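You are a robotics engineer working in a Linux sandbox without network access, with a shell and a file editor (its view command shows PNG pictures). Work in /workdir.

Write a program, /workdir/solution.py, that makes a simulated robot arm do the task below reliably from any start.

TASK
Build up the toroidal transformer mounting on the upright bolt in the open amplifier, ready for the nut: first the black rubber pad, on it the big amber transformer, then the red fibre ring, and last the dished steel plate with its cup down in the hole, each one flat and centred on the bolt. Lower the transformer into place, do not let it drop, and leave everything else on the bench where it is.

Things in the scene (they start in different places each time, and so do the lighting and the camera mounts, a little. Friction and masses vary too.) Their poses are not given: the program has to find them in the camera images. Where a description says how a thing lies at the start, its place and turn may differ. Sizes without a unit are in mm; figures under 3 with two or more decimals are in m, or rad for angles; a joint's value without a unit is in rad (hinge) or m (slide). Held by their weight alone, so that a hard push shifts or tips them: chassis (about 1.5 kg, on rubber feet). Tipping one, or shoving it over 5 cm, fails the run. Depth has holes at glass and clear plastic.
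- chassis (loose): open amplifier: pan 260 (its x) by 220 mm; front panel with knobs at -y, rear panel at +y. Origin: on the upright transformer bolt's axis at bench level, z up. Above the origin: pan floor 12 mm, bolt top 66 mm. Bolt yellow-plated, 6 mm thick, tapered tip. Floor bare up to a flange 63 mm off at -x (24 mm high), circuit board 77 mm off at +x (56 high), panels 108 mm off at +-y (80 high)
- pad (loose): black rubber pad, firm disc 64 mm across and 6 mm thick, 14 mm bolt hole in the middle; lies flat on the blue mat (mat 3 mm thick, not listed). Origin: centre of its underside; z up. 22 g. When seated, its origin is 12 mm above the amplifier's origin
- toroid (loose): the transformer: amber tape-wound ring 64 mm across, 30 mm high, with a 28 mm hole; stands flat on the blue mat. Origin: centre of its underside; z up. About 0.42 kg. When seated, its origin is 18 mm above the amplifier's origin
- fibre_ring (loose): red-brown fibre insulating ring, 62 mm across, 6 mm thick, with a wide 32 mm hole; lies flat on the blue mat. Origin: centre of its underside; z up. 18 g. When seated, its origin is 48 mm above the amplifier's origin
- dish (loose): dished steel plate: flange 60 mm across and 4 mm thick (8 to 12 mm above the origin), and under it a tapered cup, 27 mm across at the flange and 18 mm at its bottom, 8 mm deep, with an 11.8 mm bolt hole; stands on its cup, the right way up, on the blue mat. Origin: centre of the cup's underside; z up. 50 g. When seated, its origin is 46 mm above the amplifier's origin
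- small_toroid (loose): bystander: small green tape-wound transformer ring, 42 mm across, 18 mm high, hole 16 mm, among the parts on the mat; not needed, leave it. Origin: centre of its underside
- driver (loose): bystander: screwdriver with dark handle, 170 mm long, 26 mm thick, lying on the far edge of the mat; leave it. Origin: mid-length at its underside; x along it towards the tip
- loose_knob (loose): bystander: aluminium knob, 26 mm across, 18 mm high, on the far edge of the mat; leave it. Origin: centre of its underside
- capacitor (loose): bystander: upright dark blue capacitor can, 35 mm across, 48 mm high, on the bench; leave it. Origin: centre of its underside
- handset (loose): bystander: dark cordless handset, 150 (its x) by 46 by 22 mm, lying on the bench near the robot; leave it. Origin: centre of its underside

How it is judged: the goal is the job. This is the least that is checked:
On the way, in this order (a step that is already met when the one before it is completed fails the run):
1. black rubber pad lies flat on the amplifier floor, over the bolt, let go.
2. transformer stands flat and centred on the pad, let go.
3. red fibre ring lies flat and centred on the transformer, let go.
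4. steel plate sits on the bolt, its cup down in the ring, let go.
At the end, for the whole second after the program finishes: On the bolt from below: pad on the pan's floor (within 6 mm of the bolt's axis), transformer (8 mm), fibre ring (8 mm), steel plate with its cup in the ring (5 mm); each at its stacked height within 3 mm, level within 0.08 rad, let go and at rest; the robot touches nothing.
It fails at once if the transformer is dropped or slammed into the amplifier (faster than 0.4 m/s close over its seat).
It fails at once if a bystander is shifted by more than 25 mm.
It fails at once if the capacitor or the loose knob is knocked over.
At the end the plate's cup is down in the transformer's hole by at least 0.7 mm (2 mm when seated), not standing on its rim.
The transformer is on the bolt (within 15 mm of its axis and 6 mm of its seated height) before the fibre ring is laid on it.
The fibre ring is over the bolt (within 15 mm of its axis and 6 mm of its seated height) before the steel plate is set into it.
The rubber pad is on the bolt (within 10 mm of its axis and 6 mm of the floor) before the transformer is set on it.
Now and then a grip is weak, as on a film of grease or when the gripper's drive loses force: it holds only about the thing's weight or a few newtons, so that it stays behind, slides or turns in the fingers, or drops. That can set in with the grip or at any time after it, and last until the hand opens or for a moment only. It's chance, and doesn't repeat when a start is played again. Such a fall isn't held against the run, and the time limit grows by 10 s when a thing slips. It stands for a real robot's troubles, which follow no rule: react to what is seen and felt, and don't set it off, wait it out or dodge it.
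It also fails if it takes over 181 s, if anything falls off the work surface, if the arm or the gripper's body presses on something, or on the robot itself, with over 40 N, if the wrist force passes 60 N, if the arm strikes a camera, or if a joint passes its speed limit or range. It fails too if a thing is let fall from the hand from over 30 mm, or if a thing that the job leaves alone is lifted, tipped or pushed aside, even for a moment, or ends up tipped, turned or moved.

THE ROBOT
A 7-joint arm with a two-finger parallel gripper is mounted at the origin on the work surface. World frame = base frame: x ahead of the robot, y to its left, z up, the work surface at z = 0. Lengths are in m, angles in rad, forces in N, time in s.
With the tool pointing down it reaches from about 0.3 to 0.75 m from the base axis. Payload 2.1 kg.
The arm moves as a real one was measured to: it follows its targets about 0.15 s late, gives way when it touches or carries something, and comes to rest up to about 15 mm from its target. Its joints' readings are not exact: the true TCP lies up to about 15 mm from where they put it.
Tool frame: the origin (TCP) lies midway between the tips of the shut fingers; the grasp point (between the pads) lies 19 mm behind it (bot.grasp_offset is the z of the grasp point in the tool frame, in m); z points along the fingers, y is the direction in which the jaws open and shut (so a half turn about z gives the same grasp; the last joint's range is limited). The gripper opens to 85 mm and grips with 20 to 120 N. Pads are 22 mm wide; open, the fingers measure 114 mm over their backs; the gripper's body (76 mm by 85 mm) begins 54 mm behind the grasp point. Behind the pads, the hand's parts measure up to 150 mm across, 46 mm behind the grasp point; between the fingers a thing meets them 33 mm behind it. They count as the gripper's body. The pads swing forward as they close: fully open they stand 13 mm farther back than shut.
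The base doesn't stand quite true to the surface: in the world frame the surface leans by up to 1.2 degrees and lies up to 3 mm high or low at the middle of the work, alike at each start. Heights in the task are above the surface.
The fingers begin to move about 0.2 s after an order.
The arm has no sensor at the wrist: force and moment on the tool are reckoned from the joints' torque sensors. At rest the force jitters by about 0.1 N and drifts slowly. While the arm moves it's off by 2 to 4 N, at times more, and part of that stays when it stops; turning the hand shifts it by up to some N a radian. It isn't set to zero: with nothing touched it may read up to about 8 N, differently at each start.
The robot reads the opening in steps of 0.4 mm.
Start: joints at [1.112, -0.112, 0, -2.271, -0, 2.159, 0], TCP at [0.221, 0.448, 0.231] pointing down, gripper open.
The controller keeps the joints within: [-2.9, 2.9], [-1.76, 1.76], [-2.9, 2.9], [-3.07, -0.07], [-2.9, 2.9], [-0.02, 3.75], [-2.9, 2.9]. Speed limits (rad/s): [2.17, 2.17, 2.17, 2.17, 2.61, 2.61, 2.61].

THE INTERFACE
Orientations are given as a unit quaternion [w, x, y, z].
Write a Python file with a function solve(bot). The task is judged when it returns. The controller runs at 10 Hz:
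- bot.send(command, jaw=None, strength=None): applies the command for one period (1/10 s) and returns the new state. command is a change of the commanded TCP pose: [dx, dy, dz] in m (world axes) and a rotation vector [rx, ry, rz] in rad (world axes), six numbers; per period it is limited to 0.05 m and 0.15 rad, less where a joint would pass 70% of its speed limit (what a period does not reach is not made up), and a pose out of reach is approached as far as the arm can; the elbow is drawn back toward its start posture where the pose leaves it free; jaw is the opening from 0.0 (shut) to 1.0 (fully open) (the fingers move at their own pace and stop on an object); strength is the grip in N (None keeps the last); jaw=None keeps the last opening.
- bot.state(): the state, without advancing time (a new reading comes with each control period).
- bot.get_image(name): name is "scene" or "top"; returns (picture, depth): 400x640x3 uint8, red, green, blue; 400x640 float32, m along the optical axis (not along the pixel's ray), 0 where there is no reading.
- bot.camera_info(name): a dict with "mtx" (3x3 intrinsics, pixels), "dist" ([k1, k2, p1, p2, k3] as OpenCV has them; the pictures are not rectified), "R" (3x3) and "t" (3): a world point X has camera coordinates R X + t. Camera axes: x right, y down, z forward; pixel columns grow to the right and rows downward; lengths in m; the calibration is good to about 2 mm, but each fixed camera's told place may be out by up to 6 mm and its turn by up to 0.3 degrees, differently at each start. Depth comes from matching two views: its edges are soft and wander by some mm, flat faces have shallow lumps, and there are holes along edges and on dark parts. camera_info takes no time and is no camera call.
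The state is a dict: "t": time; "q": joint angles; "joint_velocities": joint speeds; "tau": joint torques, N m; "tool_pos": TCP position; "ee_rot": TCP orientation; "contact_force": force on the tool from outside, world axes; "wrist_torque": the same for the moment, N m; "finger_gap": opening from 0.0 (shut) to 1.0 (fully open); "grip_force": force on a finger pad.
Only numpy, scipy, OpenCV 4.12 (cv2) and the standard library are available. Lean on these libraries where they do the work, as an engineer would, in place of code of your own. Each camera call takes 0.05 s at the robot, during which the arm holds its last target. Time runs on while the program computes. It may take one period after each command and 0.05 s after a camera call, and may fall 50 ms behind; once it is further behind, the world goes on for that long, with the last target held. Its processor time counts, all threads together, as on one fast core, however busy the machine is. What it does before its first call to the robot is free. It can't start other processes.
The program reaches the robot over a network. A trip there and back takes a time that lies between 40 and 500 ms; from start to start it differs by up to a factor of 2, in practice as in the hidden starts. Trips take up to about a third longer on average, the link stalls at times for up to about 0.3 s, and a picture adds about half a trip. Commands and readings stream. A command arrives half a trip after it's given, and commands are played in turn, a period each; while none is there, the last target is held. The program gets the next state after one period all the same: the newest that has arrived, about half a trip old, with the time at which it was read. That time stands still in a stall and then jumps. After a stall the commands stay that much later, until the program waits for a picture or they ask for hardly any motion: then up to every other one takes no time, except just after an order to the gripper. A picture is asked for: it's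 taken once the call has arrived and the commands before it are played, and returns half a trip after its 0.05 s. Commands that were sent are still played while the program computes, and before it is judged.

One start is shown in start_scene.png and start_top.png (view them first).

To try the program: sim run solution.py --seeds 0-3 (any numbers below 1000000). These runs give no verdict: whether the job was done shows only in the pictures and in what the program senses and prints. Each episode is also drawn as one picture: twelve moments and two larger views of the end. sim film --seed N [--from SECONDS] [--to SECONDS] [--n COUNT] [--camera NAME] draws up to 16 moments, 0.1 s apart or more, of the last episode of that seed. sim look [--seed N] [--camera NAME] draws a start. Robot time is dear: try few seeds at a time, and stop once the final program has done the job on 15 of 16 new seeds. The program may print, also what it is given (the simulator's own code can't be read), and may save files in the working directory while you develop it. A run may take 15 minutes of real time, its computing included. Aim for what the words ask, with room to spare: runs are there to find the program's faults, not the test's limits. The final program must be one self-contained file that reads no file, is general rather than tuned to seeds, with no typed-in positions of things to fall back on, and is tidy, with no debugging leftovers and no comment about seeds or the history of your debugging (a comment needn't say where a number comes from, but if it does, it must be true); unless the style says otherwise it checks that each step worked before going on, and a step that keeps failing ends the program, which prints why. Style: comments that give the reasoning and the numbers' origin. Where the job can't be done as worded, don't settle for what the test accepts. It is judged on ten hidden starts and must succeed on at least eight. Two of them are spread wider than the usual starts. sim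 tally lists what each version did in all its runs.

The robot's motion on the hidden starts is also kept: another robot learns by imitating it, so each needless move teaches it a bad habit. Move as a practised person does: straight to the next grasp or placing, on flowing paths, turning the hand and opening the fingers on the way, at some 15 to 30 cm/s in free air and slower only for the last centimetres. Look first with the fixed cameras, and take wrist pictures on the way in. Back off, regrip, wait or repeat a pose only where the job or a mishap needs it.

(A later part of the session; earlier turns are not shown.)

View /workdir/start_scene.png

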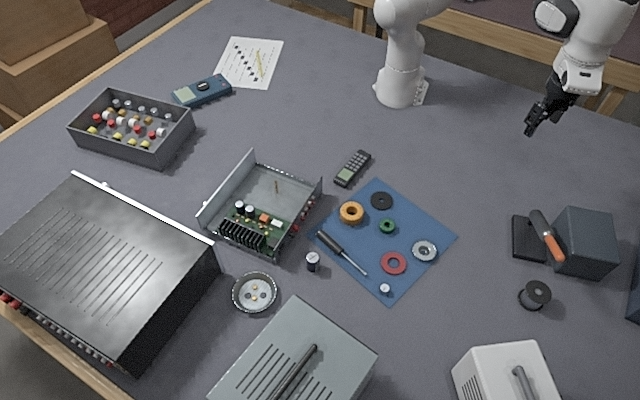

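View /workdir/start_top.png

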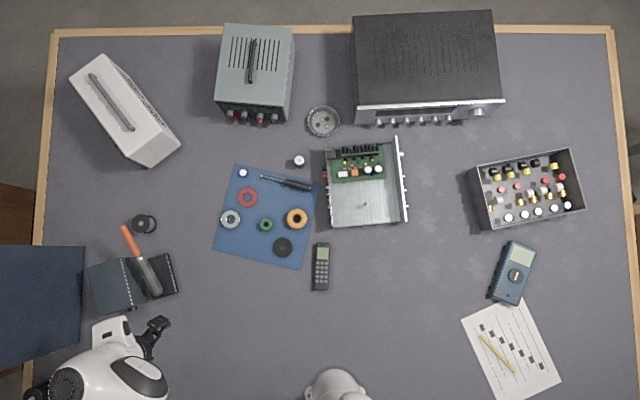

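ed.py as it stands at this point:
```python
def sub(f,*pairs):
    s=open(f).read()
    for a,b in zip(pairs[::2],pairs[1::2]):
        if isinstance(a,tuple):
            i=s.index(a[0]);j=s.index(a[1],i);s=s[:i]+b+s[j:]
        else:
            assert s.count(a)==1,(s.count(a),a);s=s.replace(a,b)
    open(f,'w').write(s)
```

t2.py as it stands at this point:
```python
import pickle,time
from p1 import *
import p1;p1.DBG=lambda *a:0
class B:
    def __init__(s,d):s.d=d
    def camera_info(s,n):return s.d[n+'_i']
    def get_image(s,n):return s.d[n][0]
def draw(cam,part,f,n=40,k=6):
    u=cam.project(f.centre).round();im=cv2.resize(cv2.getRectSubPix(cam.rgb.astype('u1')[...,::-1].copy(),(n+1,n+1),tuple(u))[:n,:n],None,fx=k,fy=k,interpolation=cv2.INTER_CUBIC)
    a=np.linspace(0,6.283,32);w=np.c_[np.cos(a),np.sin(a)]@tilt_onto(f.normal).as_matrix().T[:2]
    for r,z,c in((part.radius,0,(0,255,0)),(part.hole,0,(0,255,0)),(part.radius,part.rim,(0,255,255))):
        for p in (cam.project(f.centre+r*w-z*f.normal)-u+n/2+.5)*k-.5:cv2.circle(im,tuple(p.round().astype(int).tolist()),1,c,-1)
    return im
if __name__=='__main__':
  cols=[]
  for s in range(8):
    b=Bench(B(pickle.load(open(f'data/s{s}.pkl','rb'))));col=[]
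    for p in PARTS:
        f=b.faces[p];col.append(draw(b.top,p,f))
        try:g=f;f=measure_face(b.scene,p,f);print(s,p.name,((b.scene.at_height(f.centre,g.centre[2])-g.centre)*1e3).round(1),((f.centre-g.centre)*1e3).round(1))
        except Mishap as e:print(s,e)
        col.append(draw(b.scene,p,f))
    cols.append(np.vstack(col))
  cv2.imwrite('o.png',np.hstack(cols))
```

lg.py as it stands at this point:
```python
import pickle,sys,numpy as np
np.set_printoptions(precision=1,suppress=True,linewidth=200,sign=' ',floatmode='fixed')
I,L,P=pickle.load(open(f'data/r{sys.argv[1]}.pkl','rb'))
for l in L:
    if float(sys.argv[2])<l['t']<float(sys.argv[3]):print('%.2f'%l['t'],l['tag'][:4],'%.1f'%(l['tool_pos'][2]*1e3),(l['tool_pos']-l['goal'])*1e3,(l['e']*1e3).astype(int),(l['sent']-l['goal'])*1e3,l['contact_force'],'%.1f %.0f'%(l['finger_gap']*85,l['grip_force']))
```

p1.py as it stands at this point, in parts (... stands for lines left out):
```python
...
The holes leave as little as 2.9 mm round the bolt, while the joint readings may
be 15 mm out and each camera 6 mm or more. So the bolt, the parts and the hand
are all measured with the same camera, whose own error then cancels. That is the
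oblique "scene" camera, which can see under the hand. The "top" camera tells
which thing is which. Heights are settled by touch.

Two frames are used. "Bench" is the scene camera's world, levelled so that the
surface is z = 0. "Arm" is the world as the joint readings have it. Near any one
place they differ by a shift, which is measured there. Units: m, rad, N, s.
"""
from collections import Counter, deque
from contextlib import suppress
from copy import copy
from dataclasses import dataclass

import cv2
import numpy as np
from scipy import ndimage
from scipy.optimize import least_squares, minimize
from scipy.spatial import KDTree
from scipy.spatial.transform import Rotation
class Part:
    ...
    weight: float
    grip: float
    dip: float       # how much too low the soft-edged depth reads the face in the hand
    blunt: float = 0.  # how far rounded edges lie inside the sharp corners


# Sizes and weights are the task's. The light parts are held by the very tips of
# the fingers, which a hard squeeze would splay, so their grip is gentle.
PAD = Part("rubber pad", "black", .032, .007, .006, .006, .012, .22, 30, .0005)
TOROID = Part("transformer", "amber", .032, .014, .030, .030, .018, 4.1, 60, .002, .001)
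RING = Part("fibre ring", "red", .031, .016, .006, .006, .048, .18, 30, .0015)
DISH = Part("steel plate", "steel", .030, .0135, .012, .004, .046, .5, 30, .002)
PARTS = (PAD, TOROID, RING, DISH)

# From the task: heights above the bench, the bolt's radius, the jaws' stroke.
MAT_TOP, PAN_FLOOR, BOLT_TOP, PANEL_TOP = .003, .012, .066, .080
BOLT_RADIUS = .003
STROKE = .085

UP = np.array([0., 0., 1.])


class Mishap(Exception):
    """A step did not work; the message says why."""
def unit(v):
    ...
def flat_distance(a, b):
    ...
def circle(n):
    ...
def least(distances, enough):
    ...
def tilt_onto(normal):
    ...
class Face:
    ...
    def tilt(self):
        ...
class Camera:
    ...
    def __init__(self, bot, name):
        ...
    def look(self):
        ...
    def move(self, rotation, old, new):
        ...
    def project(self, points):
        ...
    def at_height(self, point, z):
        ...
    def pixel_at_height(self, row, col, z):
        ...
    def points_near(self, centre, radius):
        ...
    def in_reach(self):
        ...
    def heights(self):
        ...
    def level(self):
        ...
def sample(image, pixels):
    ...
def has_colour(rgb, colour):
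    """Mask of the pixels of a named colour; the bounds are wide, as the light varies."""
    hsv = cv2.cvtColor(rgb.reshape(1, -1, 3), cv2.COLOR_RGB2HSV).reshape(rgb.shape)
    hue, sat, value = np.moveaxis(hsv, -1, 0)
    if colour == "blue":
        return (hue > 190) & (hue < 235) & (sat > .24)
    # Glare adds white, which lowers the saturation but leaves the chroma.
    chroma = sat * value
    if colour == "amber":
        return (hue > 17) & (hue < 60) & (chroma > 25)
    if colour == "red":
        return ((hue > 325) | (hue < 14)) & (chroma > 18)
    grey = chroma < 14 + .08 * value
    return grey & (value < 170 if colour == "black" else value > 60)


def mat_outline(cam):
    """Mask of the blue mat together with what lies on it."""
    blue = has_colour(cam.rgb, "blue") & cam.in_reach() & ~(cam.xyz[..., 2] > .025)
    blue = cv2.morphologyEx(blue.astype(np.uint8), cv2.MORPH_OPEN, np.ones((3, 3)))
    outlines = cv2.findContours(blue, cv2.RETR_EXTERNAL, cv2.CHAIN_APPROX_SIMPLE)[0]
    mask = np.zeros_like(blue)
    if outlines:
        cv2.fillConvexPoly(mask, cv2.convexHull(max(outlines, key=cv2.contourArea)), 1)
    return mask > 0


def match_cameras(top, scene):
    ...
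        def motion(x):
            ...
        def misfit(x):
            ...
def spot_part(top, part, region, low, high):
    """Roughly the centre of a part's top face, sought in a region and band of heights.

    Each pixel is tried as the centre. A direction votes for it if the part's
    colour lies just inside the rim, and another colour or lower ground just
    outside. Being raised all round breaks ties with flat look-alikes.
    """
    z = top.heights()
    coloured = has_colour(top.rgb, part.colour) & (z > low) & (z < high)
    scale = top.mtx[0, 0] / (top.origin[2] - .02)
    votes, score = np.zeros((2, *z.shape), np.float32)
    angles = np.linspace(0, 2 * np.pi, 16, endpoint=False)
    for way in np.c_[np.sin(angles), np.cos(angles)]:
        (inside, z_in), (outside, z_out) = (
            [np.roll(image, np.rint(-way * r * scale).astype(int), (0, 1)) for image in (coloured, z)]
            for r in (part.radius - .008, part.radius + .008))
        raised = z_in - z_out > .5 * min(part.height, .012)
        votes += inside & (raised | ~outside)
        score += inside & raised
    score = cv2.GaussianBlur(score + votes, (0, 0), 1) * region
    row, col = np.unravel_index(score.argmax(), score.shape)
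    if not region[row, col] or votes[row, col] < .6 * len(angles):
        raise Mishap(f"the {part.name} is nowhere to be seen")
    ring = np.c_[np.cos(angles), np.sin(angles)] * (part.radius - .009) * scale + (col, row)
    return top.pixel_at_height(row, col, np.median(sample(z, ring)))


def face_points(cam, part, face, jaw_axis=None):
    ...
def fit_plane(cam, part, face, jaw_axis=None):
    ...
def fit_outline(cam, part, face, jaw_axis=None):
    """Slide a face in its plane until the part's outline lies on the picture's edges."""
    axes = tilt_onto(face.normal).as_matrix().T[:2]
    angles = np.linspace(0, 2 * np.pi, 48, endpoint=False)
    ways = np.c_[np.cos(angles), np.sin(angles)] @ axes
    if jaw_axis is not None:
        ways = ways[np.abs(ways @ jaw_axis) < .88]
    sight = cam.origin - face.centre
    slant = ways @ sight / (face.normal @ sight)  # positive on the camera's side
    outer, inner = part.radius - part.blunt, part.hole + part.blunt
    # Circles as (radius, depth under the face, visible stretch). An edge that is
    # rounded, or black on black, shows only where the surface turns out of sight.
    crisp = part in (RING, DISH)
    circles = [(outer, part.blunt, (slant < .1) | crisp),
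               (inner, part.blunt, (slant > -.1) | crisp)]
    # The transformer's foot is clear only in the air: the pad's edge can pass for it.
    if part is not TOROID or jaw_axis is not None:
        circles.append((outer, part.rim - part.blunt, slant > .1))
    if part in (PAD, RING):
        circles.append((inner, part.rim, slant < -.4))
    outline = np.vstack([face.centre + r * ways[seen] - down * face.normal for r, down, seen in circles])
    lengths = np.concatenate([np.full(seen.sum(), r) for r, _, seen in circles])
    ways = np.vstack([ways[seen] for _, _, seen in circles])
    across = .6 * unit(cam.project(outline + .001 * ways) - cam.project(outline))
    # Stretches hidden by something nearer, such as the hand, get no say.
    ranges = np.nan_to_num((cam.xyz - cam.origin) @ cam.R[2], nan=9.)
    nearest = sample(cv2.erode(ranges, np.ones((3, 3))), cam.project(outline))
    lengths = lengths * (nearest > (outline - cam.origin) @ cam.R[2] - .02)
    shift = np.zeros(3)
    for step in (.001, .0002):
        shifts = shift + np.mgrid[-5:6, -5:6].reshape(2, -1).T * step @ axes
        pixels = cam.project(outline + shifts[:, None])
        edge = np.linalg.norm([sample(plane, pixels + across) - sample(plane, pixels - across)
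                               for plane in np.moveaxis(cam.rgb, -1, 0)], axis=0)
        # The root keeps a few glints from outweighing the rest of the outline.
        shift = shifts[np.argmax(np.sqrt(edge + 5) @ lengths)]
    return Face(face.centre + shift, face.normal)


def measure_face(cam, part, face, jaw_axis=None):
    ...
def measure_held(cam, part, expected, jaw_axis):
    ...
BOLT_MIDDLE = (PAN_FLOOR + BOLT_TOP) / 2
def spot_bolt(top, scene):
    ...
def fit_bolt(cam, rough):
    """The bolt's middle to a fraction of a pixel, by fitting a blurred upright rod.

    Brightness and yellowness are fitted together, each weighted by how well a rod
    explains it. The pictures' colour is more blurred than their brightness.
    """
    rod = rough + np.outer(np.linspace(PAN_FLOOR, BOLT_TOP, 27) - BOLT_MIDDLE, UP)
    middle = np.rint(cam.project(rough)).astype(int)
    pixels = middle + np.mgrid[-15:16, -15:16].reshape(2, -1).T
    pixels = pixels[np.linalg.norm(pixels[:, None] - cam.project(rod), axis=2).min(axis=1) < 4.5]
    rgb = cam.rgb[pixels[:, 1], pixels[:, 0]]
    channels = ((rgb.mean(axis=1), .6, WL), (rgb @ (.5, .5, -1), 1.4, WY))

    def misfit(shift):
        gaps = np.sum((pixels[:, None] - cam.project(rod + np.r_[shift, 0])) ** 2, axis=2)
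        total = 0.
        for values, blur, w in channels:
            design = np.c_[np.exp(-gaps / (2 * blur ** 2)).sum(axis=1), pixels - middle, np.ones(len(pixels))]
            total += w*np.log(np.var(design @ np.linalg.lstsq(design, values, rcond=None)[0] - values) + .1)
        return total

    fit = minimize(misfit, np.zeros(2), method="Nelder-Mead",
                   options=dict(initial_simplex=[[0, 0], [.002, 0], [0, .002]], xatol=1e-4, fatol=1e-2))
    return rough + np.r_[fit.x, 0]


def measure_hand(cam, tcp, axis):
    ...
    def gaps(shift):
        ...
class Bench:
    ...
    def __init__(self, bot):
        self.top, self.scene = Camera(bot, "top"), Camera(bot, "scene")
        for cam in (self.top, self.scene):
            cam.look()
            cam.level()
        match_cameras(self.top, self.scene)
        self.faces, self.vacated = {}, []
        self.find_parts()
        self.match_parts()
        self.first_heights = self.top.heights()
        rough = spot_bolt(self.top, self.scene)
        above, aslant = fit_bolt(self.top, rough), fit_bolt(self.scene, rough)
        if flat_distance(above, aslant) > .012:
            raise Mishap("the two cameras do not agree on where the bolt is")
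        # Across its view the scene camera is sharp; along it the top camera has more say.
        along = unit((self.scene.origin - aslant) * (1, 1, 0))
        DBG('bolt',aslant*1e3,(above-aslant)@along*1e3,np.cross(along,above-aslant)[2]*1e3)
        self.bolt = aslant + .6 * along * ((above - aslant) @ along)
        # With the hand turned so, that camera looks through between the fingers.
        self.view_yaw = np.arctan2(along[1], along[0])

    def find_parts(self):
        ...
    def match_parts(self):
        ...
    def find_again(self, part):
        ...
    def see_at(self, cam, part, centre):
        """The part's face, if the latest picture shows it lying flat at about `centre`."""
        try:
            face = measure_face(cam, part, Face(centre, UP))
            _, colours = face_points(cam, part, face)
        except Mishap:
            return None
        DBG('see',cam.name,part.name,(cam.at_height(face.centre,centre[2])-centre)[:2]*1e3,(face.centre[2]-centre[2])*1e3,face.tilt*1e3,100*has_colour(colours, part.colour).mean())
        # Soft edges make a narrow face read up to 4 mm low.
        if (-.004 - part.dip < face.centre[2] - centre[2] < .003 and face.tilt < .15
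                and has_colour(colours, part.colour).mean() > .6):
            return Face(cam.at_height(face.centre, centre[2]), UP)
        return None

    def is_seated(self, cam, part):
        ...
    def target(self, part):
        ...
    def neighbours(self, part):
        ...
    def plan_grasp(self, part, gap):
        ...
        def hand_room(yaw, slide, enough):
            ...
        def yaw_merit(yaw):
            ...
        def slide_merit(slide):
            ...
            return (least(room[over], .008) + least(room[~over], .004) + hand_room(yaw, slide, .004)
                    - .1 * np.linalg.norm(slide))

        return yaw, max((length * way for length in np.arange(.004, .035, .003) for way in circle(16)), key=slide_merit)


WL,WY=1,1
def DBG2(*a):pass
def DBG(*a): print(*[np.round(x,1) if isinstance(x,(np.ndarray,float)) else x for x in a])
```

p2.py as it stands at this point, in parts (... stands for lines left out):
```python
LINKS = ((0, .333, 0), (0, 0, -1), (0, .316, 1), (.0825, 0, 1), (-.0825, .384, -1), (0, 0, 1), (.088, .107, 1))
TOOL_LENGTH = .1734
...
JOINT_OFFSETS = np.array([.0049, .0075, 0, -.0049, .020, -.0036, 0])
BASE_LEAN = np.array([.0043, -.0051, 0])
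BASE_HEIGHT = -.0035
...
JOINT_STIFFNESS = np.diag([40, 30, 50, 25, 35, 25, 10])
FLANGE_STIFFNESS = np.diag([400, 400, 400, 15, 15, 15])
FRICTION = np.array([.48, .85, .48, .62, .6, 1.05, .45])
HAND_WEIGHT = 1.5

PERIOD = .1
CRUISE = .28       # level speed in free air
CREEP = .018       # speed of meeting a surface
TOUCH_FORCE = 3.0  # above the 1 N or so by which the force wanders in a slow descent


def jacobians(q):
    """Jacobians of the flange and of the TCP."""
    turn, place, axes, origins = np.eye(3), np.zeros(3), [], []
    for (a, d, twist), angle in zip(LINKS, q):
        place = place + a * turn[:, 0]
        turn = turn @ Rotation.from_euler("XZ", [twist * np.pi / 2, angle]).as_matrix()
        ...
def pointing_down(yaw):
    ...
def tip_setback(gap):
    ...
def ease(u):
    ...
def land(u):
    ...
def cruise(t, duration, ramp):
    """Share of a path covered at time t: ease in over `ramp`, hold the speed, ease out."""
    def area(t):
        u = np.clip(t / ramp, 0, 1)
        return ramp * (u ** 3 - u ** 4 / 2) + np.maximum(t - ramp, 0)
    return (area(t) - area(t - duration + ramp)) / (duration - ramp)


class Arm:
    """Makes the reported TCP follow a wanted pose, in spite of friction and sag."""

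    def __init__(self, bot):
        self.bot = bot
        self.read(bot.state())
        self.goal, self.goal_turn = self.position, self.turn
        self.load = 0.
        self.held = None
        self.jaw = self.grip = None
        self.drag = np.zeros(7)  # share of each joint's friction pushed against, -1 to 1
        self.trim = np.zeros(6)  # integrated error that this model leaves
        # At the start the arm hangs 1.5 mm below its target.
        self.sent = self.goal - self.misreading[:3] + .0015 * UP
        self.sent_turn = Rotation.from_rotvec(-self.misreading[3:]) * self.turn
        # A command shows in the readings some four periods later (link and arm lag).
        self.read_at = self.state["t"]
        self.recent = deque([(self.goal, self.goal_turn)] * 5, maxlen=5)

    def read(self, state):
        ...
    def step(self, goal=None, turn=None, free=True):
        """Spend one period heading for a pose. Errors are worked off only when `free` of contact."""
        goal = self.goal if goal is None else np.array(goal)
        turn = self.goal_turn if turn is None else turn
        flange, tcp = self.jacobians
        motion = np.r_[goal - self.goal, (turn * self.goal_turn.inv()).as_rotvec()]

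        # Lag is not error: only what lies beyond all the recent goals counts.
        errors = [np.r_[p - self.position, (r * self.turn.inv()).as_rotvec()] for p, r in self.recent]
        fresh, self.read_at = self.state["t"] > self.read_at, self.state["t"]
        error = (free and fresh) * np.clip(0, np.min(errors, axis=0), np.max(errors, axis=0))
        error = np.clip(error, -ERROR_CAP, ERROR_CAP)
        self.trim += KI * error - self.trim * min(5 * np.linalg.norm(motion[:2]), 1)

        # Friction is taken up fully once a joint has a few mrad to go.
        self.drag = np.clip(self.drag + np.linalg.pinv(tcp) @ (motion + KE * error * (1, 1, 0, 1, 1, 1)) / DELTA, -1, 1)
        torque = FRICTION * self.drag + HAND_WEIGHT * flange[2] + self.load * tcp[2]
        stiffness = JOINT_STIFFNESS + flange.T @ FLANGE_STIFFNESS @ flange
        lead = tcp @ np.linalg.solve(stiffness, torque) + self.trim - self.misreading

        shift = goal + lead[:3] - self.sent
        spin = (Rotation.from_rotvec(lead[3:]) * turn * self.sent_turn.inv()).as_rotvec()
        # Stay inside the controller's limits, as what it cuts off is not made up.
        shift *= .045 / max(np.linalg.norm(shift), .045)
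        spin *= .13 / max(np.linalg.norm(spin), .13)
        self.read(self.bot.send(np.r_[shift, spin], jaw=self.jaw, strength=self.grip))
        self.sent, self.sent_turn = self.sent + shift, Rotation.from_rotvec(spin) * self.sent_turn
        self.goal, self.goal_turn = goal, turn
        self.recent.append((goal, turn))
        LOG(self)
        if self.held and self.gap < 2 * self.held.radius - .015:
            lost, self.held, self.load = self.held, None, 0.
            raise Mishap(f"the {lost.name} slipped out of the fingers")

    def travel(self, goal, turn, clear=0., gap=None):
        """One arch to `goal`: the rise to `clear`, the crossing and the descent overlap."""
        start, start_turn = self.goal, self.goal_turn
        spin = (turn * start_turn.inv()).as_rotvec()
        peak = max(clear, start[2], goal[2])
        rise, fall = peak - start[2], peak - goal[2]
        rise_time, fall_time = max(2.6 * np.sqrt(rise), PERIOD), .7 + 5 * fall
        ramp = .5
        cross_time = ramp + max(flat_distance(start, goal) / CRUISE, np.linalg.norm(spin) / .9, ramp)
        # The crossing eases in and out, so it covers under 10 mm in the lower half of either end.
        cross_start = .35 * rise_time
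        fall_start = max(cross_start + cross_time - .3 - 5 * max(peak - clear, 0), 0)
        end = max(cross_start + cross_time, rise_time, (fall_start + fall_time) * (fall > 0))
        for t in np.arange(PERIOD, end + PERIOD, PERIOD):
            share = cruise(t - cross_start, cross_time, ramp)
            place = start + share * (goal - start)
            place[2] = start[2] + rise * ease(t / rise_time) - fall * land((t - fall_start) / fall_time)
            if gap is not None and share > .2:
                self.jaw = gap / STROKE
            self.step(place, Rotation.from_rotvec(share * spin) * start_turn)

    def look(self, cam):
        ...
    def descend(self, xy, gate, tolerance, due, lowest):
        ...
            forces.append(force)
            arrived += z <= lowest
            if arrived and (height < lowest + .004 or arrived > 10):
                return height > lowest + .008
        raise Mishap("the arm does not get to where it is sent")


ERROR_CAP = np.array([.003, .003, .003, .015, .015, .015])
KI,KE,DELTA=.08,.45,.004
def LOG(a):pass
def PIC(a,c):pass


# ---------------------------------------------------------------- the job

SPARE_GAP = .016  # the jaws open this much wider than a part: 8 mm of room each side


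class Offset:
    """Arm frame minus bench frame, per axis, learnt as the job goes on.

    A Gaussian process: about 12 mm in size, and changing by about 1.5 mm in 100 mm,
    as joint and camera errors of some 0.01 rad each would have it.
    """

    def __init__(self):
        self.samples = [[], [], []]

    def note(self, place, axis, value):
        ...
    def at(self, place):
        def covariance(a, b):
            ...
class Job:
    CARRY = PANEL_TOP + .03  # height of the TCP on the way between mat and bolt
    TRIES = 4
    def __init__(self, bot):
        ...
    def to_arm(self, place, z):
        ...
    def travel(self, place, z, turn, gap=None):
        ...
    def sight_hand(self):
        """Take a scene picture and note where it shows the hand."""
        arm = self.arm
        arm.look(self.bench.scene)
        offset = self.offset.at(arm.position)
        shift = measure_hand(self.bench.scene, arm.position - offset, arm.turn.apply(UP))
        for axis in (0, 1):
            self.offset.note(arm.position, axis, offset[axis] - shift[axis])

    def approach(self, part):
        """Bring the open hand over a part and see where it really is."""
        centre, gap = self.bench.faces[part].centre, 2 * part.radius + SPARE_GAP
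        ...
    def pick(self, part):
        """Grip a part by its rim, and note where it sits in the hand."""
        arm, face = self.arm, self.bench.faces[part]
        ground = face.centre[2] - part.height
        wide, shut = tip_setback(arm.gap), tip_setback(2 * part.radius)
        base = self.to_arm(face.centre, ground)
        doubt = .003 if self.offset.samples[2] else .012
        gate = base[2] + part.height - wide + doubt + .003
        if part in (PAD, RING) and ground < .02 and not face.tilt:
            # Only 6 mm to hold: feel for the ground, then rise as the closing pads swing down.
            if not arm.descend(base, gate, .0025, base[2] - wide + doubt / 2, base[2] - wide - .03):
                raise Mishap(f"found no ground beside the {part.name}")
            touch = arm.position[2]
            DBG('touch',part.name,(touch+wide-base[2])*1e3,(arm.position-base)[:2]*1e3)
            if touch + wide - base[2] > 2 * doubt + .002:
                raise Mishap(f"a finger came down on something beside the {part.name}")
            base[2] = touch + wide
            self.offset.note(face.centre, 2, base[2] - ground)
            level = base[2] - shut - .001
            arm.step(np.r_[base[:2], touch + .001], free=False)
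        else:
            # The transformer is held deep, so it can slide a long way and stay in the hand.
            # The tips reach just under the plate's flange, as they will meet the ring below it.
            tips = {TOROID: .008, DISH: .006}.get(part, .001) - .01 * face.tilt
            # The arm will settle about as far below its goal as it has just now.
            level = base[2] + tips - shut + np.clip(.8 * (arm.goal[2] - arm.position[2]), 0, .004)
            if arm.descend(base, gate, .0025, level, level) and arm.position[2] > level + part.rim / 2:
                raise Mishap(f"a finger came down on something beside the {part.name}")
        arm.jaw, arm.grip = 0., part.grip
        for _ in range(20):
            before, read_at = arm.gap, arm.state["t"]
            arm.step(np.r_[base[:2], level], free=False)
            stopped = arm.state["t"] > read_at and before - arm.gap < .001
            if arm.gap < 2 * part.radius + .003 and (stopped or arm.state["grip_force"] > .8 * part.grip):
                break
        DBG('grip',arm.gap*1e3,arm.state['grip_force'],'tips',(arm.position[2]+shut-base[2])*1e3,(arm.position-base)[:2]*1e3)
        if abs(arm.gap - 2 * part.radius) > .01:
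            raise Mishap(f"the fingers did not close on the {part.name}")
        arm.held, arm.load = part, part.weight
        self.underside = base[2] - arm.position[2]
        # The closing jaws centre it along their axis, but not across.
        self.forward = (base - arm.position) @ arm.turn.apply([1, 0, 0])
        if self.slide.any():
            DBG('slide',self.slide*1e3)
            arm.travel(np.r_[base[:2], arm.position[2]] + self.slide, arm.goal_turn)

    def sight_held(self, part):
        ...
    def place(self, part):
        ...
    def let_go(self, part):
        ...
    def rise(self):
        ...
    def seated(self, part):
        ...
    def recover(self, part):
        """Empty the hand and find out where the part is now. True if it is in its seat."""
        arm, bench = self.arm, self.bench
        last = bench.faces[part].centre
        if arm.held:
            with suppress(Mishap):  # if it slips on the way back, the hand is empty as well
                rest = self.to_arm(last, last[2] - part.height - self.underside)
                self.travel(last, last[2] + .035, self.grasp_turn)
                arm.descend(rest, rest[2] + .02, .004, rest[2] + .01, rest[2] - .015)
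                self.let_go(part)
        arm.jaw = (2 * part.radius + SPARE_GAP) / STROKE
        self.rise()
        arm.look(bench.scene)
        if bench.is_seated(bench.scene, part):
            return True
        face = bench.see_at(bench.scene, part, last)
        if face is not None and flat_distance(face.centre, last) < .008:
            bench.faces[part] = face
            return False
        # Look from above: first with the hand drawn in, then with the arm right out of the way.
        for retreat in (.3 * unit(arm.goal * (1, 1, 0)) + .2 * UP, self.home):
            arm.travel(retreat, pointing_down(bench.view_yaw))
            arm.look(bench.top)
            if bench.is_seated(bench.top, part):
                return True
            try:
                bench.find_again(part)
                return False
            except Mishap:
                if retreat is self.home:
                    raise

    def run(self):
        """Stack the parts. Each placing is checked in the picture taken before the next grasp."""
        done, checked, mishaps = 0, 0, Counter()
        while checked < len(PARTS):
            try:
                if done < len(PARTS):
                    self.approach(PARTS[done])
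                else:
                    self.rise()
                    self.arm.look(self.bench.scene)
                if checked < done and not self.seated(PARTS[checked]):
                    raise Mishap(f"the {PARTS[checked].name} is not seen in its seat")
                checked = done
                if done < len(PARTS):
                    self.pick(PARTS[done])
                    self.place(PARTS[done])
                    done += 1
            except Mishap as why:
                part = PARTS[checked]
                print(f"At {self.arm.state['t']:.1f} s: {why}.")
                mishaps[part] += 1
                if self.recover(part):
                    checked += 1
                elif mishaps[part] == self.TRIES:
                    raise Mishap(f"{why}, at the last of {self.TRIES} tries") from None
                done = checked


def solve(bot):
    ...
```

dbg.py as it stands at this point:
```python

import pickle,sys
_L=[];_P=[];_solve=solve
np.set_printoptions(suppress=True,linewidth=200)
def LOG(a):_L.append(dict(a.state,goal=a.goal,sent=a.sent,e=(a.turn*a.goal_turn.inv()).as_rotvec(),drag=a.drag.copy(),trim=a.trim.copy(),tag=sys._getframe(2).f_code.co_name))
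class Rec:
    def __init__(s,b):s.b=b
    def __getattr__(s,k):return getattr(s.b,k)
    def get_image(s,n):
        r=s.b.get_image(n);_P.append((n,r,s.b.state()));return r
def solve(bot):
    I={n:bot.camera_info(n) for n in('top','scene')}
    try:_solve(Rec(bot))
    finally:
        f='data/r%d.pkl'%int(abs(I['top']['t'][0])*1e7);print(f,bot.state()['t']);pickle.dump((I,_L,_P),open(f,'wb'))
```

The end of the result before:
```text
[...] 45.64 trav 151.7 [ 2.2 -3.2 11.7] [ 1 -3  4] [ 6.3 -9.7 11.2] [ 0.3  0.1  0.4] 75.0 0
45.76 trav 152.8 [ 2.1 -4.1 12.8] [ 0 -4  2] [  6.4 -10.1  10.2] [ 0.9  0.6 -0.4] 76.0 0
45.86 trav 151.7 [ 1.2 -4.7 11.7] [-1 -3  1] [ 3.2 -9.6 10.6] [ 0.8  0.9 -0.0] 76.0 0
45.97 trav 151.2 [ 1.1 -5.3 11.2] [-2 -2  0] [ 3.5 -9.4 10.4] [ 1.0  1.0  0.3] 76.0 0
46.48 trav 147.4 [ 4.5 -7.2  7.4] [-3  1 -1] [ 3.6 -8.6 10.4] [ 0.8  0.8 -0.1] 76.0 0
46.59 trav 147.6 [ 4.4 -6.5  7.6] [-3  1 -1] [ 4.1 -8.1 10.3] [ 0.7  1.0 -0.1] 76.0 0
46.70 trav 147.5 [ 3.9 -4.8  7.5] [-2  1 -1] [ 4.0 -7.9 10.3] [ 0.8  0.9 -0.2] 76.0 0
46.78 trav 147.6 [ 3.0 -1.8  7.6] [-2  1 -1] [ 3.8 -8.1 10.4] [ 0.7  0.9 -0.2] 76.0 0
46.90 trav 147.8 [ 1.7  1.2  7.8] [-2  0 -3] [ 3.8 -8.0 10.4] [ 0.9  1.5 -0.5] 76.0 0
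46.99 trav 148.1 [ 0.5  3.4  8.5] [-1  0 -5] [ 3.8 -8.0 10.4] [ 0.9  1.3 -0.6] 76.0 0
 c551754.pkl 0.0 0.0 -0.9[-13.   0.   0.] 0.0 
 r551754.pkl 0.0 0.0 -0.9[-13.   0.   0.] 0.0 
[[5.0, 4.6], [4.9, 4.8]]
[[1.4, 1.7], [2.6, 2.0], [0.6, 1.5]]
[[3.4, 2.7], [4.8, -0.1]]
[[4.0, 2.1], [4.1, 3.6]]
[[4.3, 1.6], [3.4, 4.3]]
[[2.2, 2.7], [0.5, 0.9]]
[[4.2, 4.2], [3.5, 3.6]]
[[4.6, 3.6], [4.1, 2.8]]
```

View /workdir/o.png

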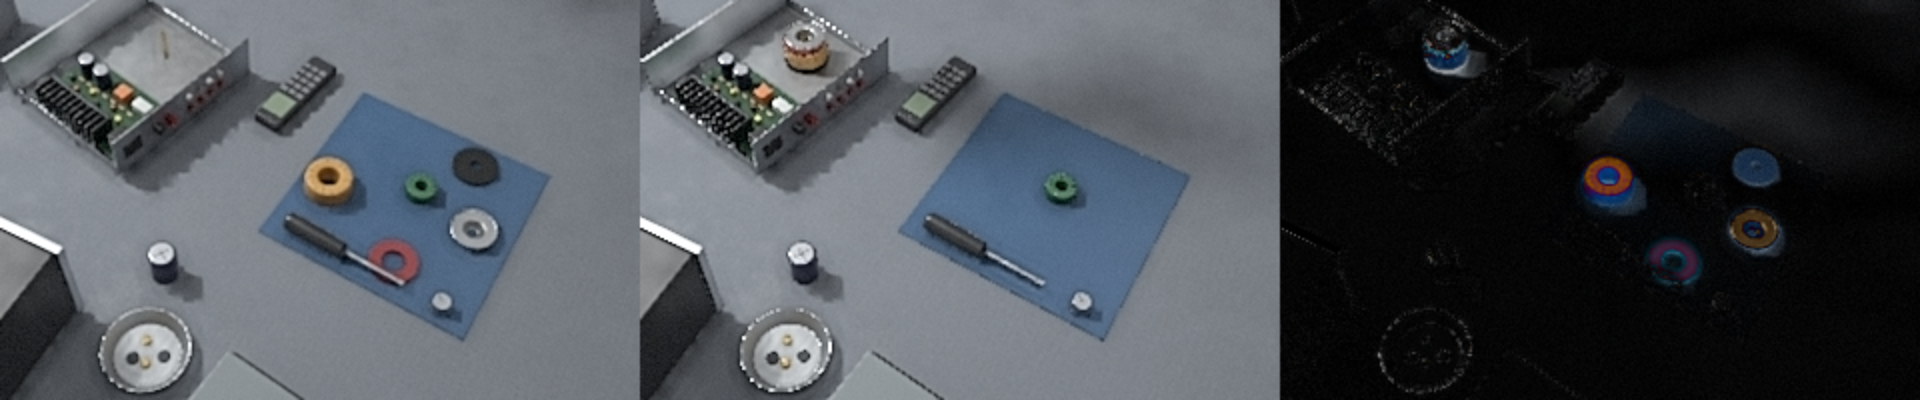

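```bash
cd /workdir; cat > e13.py <<'E'
from ed import sub
sub('p1.py',
'        # Soft edges make a narrow face read up to 4 mm low.\n        if (-.004 - part.dip <','        # Soft edges make a narrow face read low, so its colour has to be right as well.\n        if (-.002 - 2 * part.dip <',
('    if colour == "red":','\n\ndef mat_outline'),'''    red = ((hue > 325) | (hue < 14)) & (chroma > 18)
    if colour == "red":
        return red
    grey = (chroma < 14 + .08 * value) & ~red
    return grey & (value < 170 if colour == "black" else value > 60)
''',
'.6, WL), (rgb @ (.5, .5, -1), 1.4, WY))','.6), (rgb @ (.5, .5, -1), 1.4))','values, blur, w in','values, blur in','w*np.log','np.log',
'WL,WY=1,1\ndef DBG2(*a):pass\n','',
"heights above the bench, the bolt's radius, the jaws'","heights above the bench, and the jaws'",'BOLT_RADIUS = .003\n','',
'''    angles = np.linspace(0, 2 * np.pi, 16, endpoint=False)
    for way in np.c_[np.sin(angles), np.cos(angles)]:''','''    ways = circle(16)[:, :2]
    for way in ways:''','.6 * len(angles)','.6 * len(ways)','ring = np.c_[np.cos(angles), np.sin(angles)] *','ring = ways *',
'''    angles = np.linspace(0, 2 * np.pi, 48, endpoint=False)
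    ways = np.c_[np.cos(angles), np.sin(angles)] @ axes''','    ways = circle(48)[:, :2] @ axes',
'        self.faces, self.vacated = {}, []\n','        self.faces = {}    # where each part was last seen\n        self.vacated = []  # places emptied since the top picture was taken\n',
'# the fingers, which a hard squeeze would splay, so their grip is gentle.','# the fingers, which a hard squeeze would splay, so their grip is gentle. The dips\n# were measured against heights known by touch.')
sub('p2.py',
'''        error = np.clip(error, -ERROR_CAP, ERROR_CAP)
        self.trim += KI * error''','''        error = np.clip(error, -ERROR_CAP, ERROR_CAP)
        # The gains are low because of the delay; the trim fades as the arm moves elsewhere.
        self.trim += .08 * error''',
'''has a few mrad to go.
''','''has a few mrad to go. Height error is
        # left out: reversing the joints for it would throw the hand sideways.
''','KE * error','.45 * error','/ DELTA','/ .004',
('ERROR_CAP = np','# ---------------------------------------------------------------- the job'),'',
'in a slow descent\n','in a slow descent\nERROR_CAP = np.array([.003, .003, .003, .015, .015, .015])  # keeps the feedback from winding up\n',
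'        self.held = None\n','        self.held = self.taken_at = None\n',
'''slipped out of the fingers")
''','''slipped out of the fingers")
        # A weak grip felt early is renewed; later on, the nearest safe place is the seat.
        if self.held and self.state["grip_force"] < .3 * self.grip and flat_distance(goal, self.taken_at) < .04:
            self.taken_at = np.full(3, np.inf)
            raise Mishap(f"the grip on the {self.held.name} is weak")
''',
'arm.held, arm.load = part, part.weight','arm.held, arm.load, arm.taken_at = part, part.weight, base',
'''                self.travel(last, last[2] + .035, self.grasp_turn)
''','''                if flat_distance(arm.goal, rest) > .05:
                    self.travel(last, last[2] + .035, self.grasp_turn)
''',
'''            tips = {TOROID: .008, DISH: .006}.get(part, .001) - .01 * face.tilt
''','''            # Off the stack, they must not reach down to the part beneath.
            tips = {TOROID: .008, DISH: .006 if ground < .02 else .009}.get(part, .002) - .01 * face.tilt
''','Off the stack, they must','Taking a part from the stack, they must',
'mishaps[part] == self','mishaps[part] >= self',
'''        shift = measure_hand(self.bench.scene, arm.position - offset, arm.turn.apply(UP))
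''','''        try:
            shift = measure_hand(self.bench.scene, arm.position - offset, arm.turn.apply(UP))
        except Mishap:
            if self.offset.samples[0]:
                return  # the earlier sightings will do
            raise
''',
"so it covers under 10 mm in the lower half of either end.","so the hand leaves and arrives almost vertically.",
"Makes the reported TCP follow","Makes the TCP follow",
'''    A Gaussian process: about 12 mm in size, and changing by about 1.5 mm in 100 mm,
    as joint and camera errors of some 0.01 rad each would have it.''','''    A Gaussian process, about 12 mm in size and changing by about 1.5 mm in 100 mm:
    loose enough to take up the joints' whole error should their calibration be off.''')
sub('p1.py','as the joint readings have it. Near any one\nplace they','as the calibrated joints have it. Near any\none place they')
E
python3 e13.py; sed -i 's/^import pickle,sys/import pickle,sys\ndef PIC(a,c):pass/' dbg.py
cat > build.sh <<'E'
cat p1.py p2.py dbg.py > dev.py
cat p1.py p2.py | grep -vE '^\s*(DBG|LOG|PIC)\(|^def DBG' | python3 -c "import sys,re;print(re.sub(r'\n{4,}','\n\n\n',sys.stdin.read()),end='')" > solution.py
cat dev.py inj.py > test_drop.py
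E
cat > inj.py <<'E'

# test only: open the jaws for a moment at a chosen distance from the bolt
_place=Job.place;_n=Counter();_S=dict(job=None,at=None,k=0)
def place(self,part):
    plan=[{PAD:.07,TOROID:.2},{RING:.05,DISH:.2},{TOROID:.045,DISH:.012}][int(self.bench.bolt[0]*100)%3]
    _n[part]+=1;_S.update(job=self,at=plan.get(part) if _n[part]==1 else None);_place(self,part)
Job.place=place
def send(s,c,jaw=None,strength=None):
    j=_S['job']
    if _S['at'] and flat_distance(j.arm.goal,j.to_arm(j.bench.bolt,0))<_S['at']:print('INJECT',j.arm.held.name,_S['at'],j.arm.state['t']);_S.update(at=None,k=3)
    if _S['k']:_S['k']-=1;jaw=.8
    return s.b.send(c,jaw=jaw,strength=strength)
Rec.send=send
E
sh build.sh; sim run test_drop.py --seeds 5,9,10 | grep -vE '  (hand|match|spot|bolt|move)'
```

```text
seed 5: ran (72.58 s, 0.64 s of it while the program computed)
  peaks (forces smoothed over 0.04 s; joint_speed as a share of its limit): {'wrist_N': 14.81, 'joint_speed': 0.48}
  printed:
    touch rubber pad -0.3 [ 0.5 -1.3]
    grip 62.0 34.9 tips 0.1 [ 1.9 -0. ]
    INJECT rubber pad 0.07 9.7833
    At 10.7 s: the rubber pad slipped out of the fingers.
    see scene rubber pad [ -2.1 -11.2] -2.6 0.0 99.5
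    see scene rubber pad [0.4 6.8] -7.1 0.0 0.0
    see top rubber pad [ 4.2 10. ] -5.5 0.0 4.9
    found [446.  166.2  18. ] 0.0 11.484258
    touch rubber pad -0.0 [-1.1  0.3]
    grip 60.6 32.5 tips 1.8 [2.2 1.2]
    held rubber pad [-3.2  0.8] 1.4 0.0
    down True [ 0.8  0.4 -1.3] 23.9
    see scene rubber pad [ 1.6 -0.2] 1.0 0.0 100.0
    grip 62.0 66.1 tips 9.4 [ 2.7 -0.3]
    INJECT transformer 0.2 31.1167
    At 32.0 s: the transformer slipped out of the fingers.
    found [420.4  20.1  29.1] 0.0 0.8852554
    grip 62.0 66.1 tips 8.5 [0.8 0.1]
    held transformer [-1.8 -1.5] -2.3 0.0
    down True [0.  0.3 2.6] 45.5
    see scene transformer [-2.4  0.8] -1.2 0.0 100.0
    touch fibre ring -1.8 [1.8 1.2]
    grip 60.3 32.4 tips 1.0 [ 2. -0.]
    held fibre ring [-0.2  1.4] 1.0 0.0
    down True [1.3 1.3 0. ] 57.6
    see scene fibre ring [-1.  -0.8] -0.6 0.0 100.0
    grip 57.1 32.0 tips 6.2 [1.6 1.4]
    held steel plate [4.2 2.7] -0.9 0.0
    down True [0.4 0.1 2.5] 68.9
    see scene steel plate [2. 1.] -2.4 0.0 96.2
    The stack is ready for the nut.
    data/r276168.pkl 71.1417
seed 9: ran (61.93 s, 0.68 s of it while the program computed)
  peaks (forces smoothed over 0.04 s; joint_speed as a share of its limit): {'wrist_N': 14.53, 'joint_speed': 0.5}
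  printed:
    touch rubber pad -0.0 [ 0.5 -1.9]
    grip 60.6 32.6 tips 1.5 [ 1.9 -0.3]
    held rubber pad [-0.3  0.7] 0.7 0.0
    down True [ 0.   3.1 -1.2] 13.9
    see scene rubber pad [1.4 2.2] -0.7 0.0 100.0
    grip 62.4 66.2 tips 9.2 [1.3 0.6]
    held transformer [3.4 2.9] 0.9 0.0
    down True [-0.1  2.2  0.4] 24.6
    see scene transformer [-0.6  0.6] -1.9 0.0 100.0
    touch fibre ring -0.2 [0.9 1.2]
    grip 59.6 32.3 tips 1.2 [ 1.2 -2.3]
    INJECT fibre ring 0.05 33.4333
    At 34.3 s: the fibre ring slipped out of the fingers.
    see scene fibre ring [3. 3.] -3.5 0.0 41.7
    see scene fibre ring [5.6 9.1] -7.1 0.0 0.0
    see top fibre ring [-9.4 -0.4] 1.2 0.0 99.1
    found [541.8 249.1  55.2] 0.0 48.0
    grip 59.6 32.3 tips 2.1 [ 0.4 -0.5]
    held fibre ring [-0.8  0.3] -0.1 0.0
    down True [0.8 0.1 0. ] 46.4
    see scene fibre ring [0.6 0.2] -2.5 0.0 100.0
    grip 56.8 31.9 tips 6.2 [2.3 0.9]
    INJECT steel plate 0.2 53.025
    At 53.9 s: the steel plate slipped out of the fingers.
    see top steel plate [-0.8 -0.2] -4.4 0.0 0.0
    see top steel plate [-0.8 -0.2] -3.9 0.0 0.0
    Stopped: the top camera does not see the steel plate where it should be.
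    data/r382090.pkl 60.5417
seed 10: ran (84.71 s, 0.59 s of it while the program computed)
  peaks (forces smoothed over 0.04 s; joint_speed as a share of its limit): {'wrist_N': 13.59, 'joint_speed': 0.49}
  printed:
    touch rubber pad -0.8 [ 2.3 -0. ]
    grip 61.3 33.0 tips 0.9 [-0.2  1.1]
    held rubber pad [-1.4  1.6] -0.1 0.0
    down True [-0.7  0.8  0. ] 13.2
    see scene rubber pad [-0.4  1. ] -0.5 0.0 100.0
    grip 62.7 66.3 tips 8.8 [1.6 2.9]
    INJECT transformer 0.045 21.275
    At 22.1 s: the transformer slipped out of the fingers.
    found [ 602.3 -149.5   47.5] 0.0 18.0
    grip 62.0 65.7 tips 7.3 [ 2.4 -0.6]
    held transformer [-2.9 -4.3] -0.1 0.0
    down True [-0.   0.4  0.2] 36.2
    see scene transformer [-0.2  4.6] -1.4 0.0 100.0
    see top transformer [1.  4.6] -0.4 0.0 100.0
    At 40.8 s: the transformer is not seen in its seat.
    see scene transformer [-0.2  4.8] -1.9 0.0 100.0
    see scene transformer [-1.2  0.2] -1.9 0.0 100.0
    grip 62.0 66.4 tips 8.2 [ 2.6 -0.8]
    held transformer [-2.4  0.9] -0.2 0.0
    down True [-0.3  0.2  0.1] 52.0
    see scene transformer [-0.2  1. ] -2.1 0.0 100.0
    touch fibre ring -0.1 [-0.3 -0.1]
    grip 60.3 32.4 tips 1.2 [ 0.7 -2.2]
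    held fibre ring [-1.6  0.4] 0.7 0.0
    down True [ 0.7  0.4 -0.8] 63.7
    see scene fibre ring [-0.4  0.6] -2.2 0.0 100.0
    grip 57.5 31.7 tips 6.3 [1.7 2.1]
    At 69.8 s: the grip on the steel plate is weak.
    see scene steel plate [4. 5.] -5.5 0.0 0.0
    see scene steel plate [-1.2  0.8] -1.3 0.0 100.0
    grip 56.8 32.2 tips 5.2 [-1.   0.5]
    held steel plate [0.6 0.7] -0.6 0.0
    down True [0.4 0.5 3.3] 80.9
    see scene steel plate [-0.6  2. ] -2.4 0.0 100.0
    The stack is ready for the nut.
    data/r774982.pkl 83.2583
seed 5 drawn, picture: /workdir/pics/film_58_5.png
seed 9 drawn, picture: /workdir/pics/film_58_9.png
seed 10 drawn, picture: /workdir/pics/film_58_10.png
3 run
```

```bash
cd /workdir; cat > t14.py <<'E'
from t2 import *
I,L,P=pickle.load(open('data/r382090.pkl','rb'))
d={n+'_i':I[n] for n in I};d['top']=[P[0][1]];d['scene']=[P[1][1]];b=Bench(B(d));d['top']=[P[-1][1]];b.top.look()
z=cv2.applyColorMap(np.clip(b.top.heights()/.04*255+20,0,255).astype('u1'),cv2.COLORMAP_TURBO)
S=[p[1][0] for p in P if p[0]=='scene'][-1]
cv2.imwrite('o.png',cv2.resize(np.hstack([P[-1][1][0][140:290,230:390,::-1],z[140:290,230:390],S[140:290,270:430,::-1]]),None,fx=4,fy=4,interpolation=2))
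E
python3 t14.py; cp data/r382090.pkl data/x_dish.pkl; python3 lg.py 774982 69 73.5
```

View /workdir/o.png

```text
69.08 pick 9.0 [ 6.5  2.0  6.0] [ 6 -2 -1] [ 11.3   2.7   5.3] [ 0.8  3.8  2.5] 76.0 0
69.17 pick 8.1 [ 6.7  2.0  5.1] [ 5 -1 -1] [ 11.3   2.7   5.3] [ 0.9  3.5  2.2] 76.0 0
69.26 pick 7.9 [ 7.4  2.3  5.0] [ 5 -2 -1] [ 11.3   2.7   5.3] [ 0.8  3.5  2.4] 76.0 0
69.38 pick 8.0 [ 8.0  2.5  5.0] [ 4 -3  0] [ 11.3   2.7   5.3] [ 0.5  3.5  2.4] 66.9 0
69.47 pick 8.6 [ 8.7  2.9  5.6] [ 4 -5  0] [ 11.3   2.7   5.3] [ 0.7  3.4  4.4] 57.5 32
69.53 trav 8.8 [ 9.1  3.1  1.7] [ 4 -5  0] [ 5.2 -1.7 13.3] [ 1.0  3.7  3.1] 57.5 32
69.67 trav 8.7 [ 9.1  3.0 -9.3] [ 3 -6  0] [ 1.8 -2.7 13.4] [ 0.9  3.4  3.2] 56.8 34
69.78 trav 8.4 [  9.0   2.7 -25.1] [ 2 -6  0] [ 1.8 -3.1 13.4] [ 1.1  3.4  2.4] 58.2 2
69.88 desc 8.6 [  9.1   2.6 -22.9] [ 2 -6  0] [ 3.9 -1.6  9.7] [ 1.3  3.4  1.6] 58.2 2
69.97 desc 12.4 [  8.8   1.7 -15.1] [ 0 -2 -1] [ 9.0  1.7  5.5] [ 0.5  3.2  0.3] 58.2 1
70.07 desc 21.8 [ 9.8  1.0 -1.3] [ 0  0 -2] [ 9.2  0.8  5.4] [ 1.4  3.2 -0.5] 49.7 0
70.17 desc 35.6 [ 11.9   0.8  15.6] [ 0 -3 -2] [ 9.4  0.4  5.6] [ 2.4  2.4  1.8] 34.3 0
70.25 trav 40.6 [ 12.2   0.7  16.5] [ 3 -8 -2] [ 0.5 -4.5 12.9] [ 2.4  2.5  3.1] 21.0 0
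70.34 trav 37.3 [ 8.5 -1.0  2.1] [ 1 -3 -2] [-0.1 -4.0 12.7] [ 1.9  3.0  3.2] 6.3 0
70.45 trav 30.4 [  5.4  -1.6 -20.7] [ 1  0 -2] [-0.2 -3.9 12.6] [ 0.6  2.2  1.7] 0.0 0
70.56 trav 25.8 [  3.8  -1.9 -44.2] [ 0  5 -1] [ 0.0 -3.6 12.6] [ 1.1  3.4  0.8] 0.0 0
70.63 trav 27.2 [  4.1  -1.9 -62.7] [ 0  4 -1] [ 0.3 -3.3 12.6] [ 1.1  3.3  0.5] 3.5 0
70.76 trav 37.5 [  5.8  -1.6 -71.3] [ 0  3 -2] [ 0.5 -3.1 12.9] [ 0.3  2.8  0.2] 22.1 0
70.83 trav 49.1 [  7.5  -1.1 -75.7] [ 0  2 -2] [ 0.6 -3.1 13.1] [ 0.1  2.6  0.6] 33.3 0
70.83 trav 49.1 [  7.5  -1.1 -86.8] [ 0  2 -2] [ 0.4 -3.1 13.4] [ 0.1  2.6  0.6] 33.3 0
71.08 trav 100.5 [  9.7  -0.1 -39.5] [-1 -2 -1] [ 0.4 -3.1 13.4] [ 0.2  2.9  1.1] 68.7 0
71.15 trav 114.8 [  8.9  -0.5 -25.2] [-1 -4  0] [-0.0 -3.7 13.3] [ 0.9  2.8  3.8] 75.7 0
71.28 trav 127.9 [  6.6  -1.5 -12.1] [-2 -3  0] [-0.5 -4.0 13.3] [ 0.9  3.0  0.9] 76.0 0
71.37 trav 135.8 [ 6.0 -2.3 -4.2] [-4 -3  0] [ 1.1 -3.1 12.8] [ 1.5  2.9  0.2] 76.0 0
71.47 trav 145.2 [ 6.2 -2.4  5.2] [-4 -3  0] [ 3.3 -1.8 12.0] [ 1.4  3.5  1.3] 76.0 0
71.56 trav 149.3 [ 5.8 -2.8  9.3] [-3 -4  0] [ 5.4 -0.6 11.2] [ 0.7  2.7  1.6] 76.0 0
72.18 trav 148.9 [ 6.9 -2.3  8.9] [-5  0  0] [ 6.4  0.2  9.9] [ 0.6  2.9  2.1] 76.0 0
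72.28 trav 148.5 [ 7.1 -2.2  8.5] [-5  1  0] [ 8.0  1.2  9.2] [ 0.5  3.1  1.8] 76.0 0
72.38 trav 148.5 [ 7.2 -2.2  8.5] [-5  1  0] [ 9.5  2.3  8.3] [ 0.5  3.2  1.9] 76.0 0
72.48 trav 148.3 [ 7.4 -2.2  8.3] [-5  1  0] [ 10.9   3.3   7.5] [ 0.4  3.1  2.1] 76.0 0
72.58 trav 147.8 [ 7.6 -2.3  7.8] [-5  2  0] [ 11.3   3.9   7.0] [ 0.6  3.0  1.9] 76.0 0
72.68 trav 147.2 [ 7.6 -2.3  7.4] [-5  4  0] [ 10.0   3.3   7.0] [ 0.3  2.8  1.9] 76.0 0
72.78 trav 146.8 [ 7.6 -2.0 14.9] [-4  4  0] [ 9.5  3.3  4.9] [-0.1  2.7  2.4] 76.0 0
72.88 trav 146.9 [ 8.5 -1.1 30.0] [-2  1  0] [ 9.8  2.7  4.9] [ 0.4  2.8  2.5] 76.0 0
72.96 trav 146.8 [ 8.9 -0.5 48.0] [ 0  0  0] [ 10.4   1.7   4.8] [ 0.5  2.8  2.8] 76.0 0
73.08 trav 142.9 [ 7.9 -0.2 62.1] [ 0  0  1] [ 10.8   0.9   4.8] [ 0.8  3.1  3.7] 76.0 0
73.19 trav 130.4 [ 5.8 -0.5 65.6] [ 1  0  1] [ 10.9   0.7   4.8] [ 0.7  2.7  3.0] 76.0 0
73.27 trav 117.6 [ 4.4 -0.8 65.5] [ 2  0  1] [ 10.9   0.7   4.7] [ 0.3  3.4  2.4] 76.0 0
73.33 trav 104.7 [ 3.6 -1.0 61.9] [ 3  1  1] [ 11.0   0.7   4.6] [ 0.1  2.7  1.4] 76.0 0
73.48 trav 77.9 [ 4.1 -1.2 41.2] [ 0  2 -1] [ 11.9   1.4   4.8] [ 0.4  2.6  2.0] 76.0 0
```

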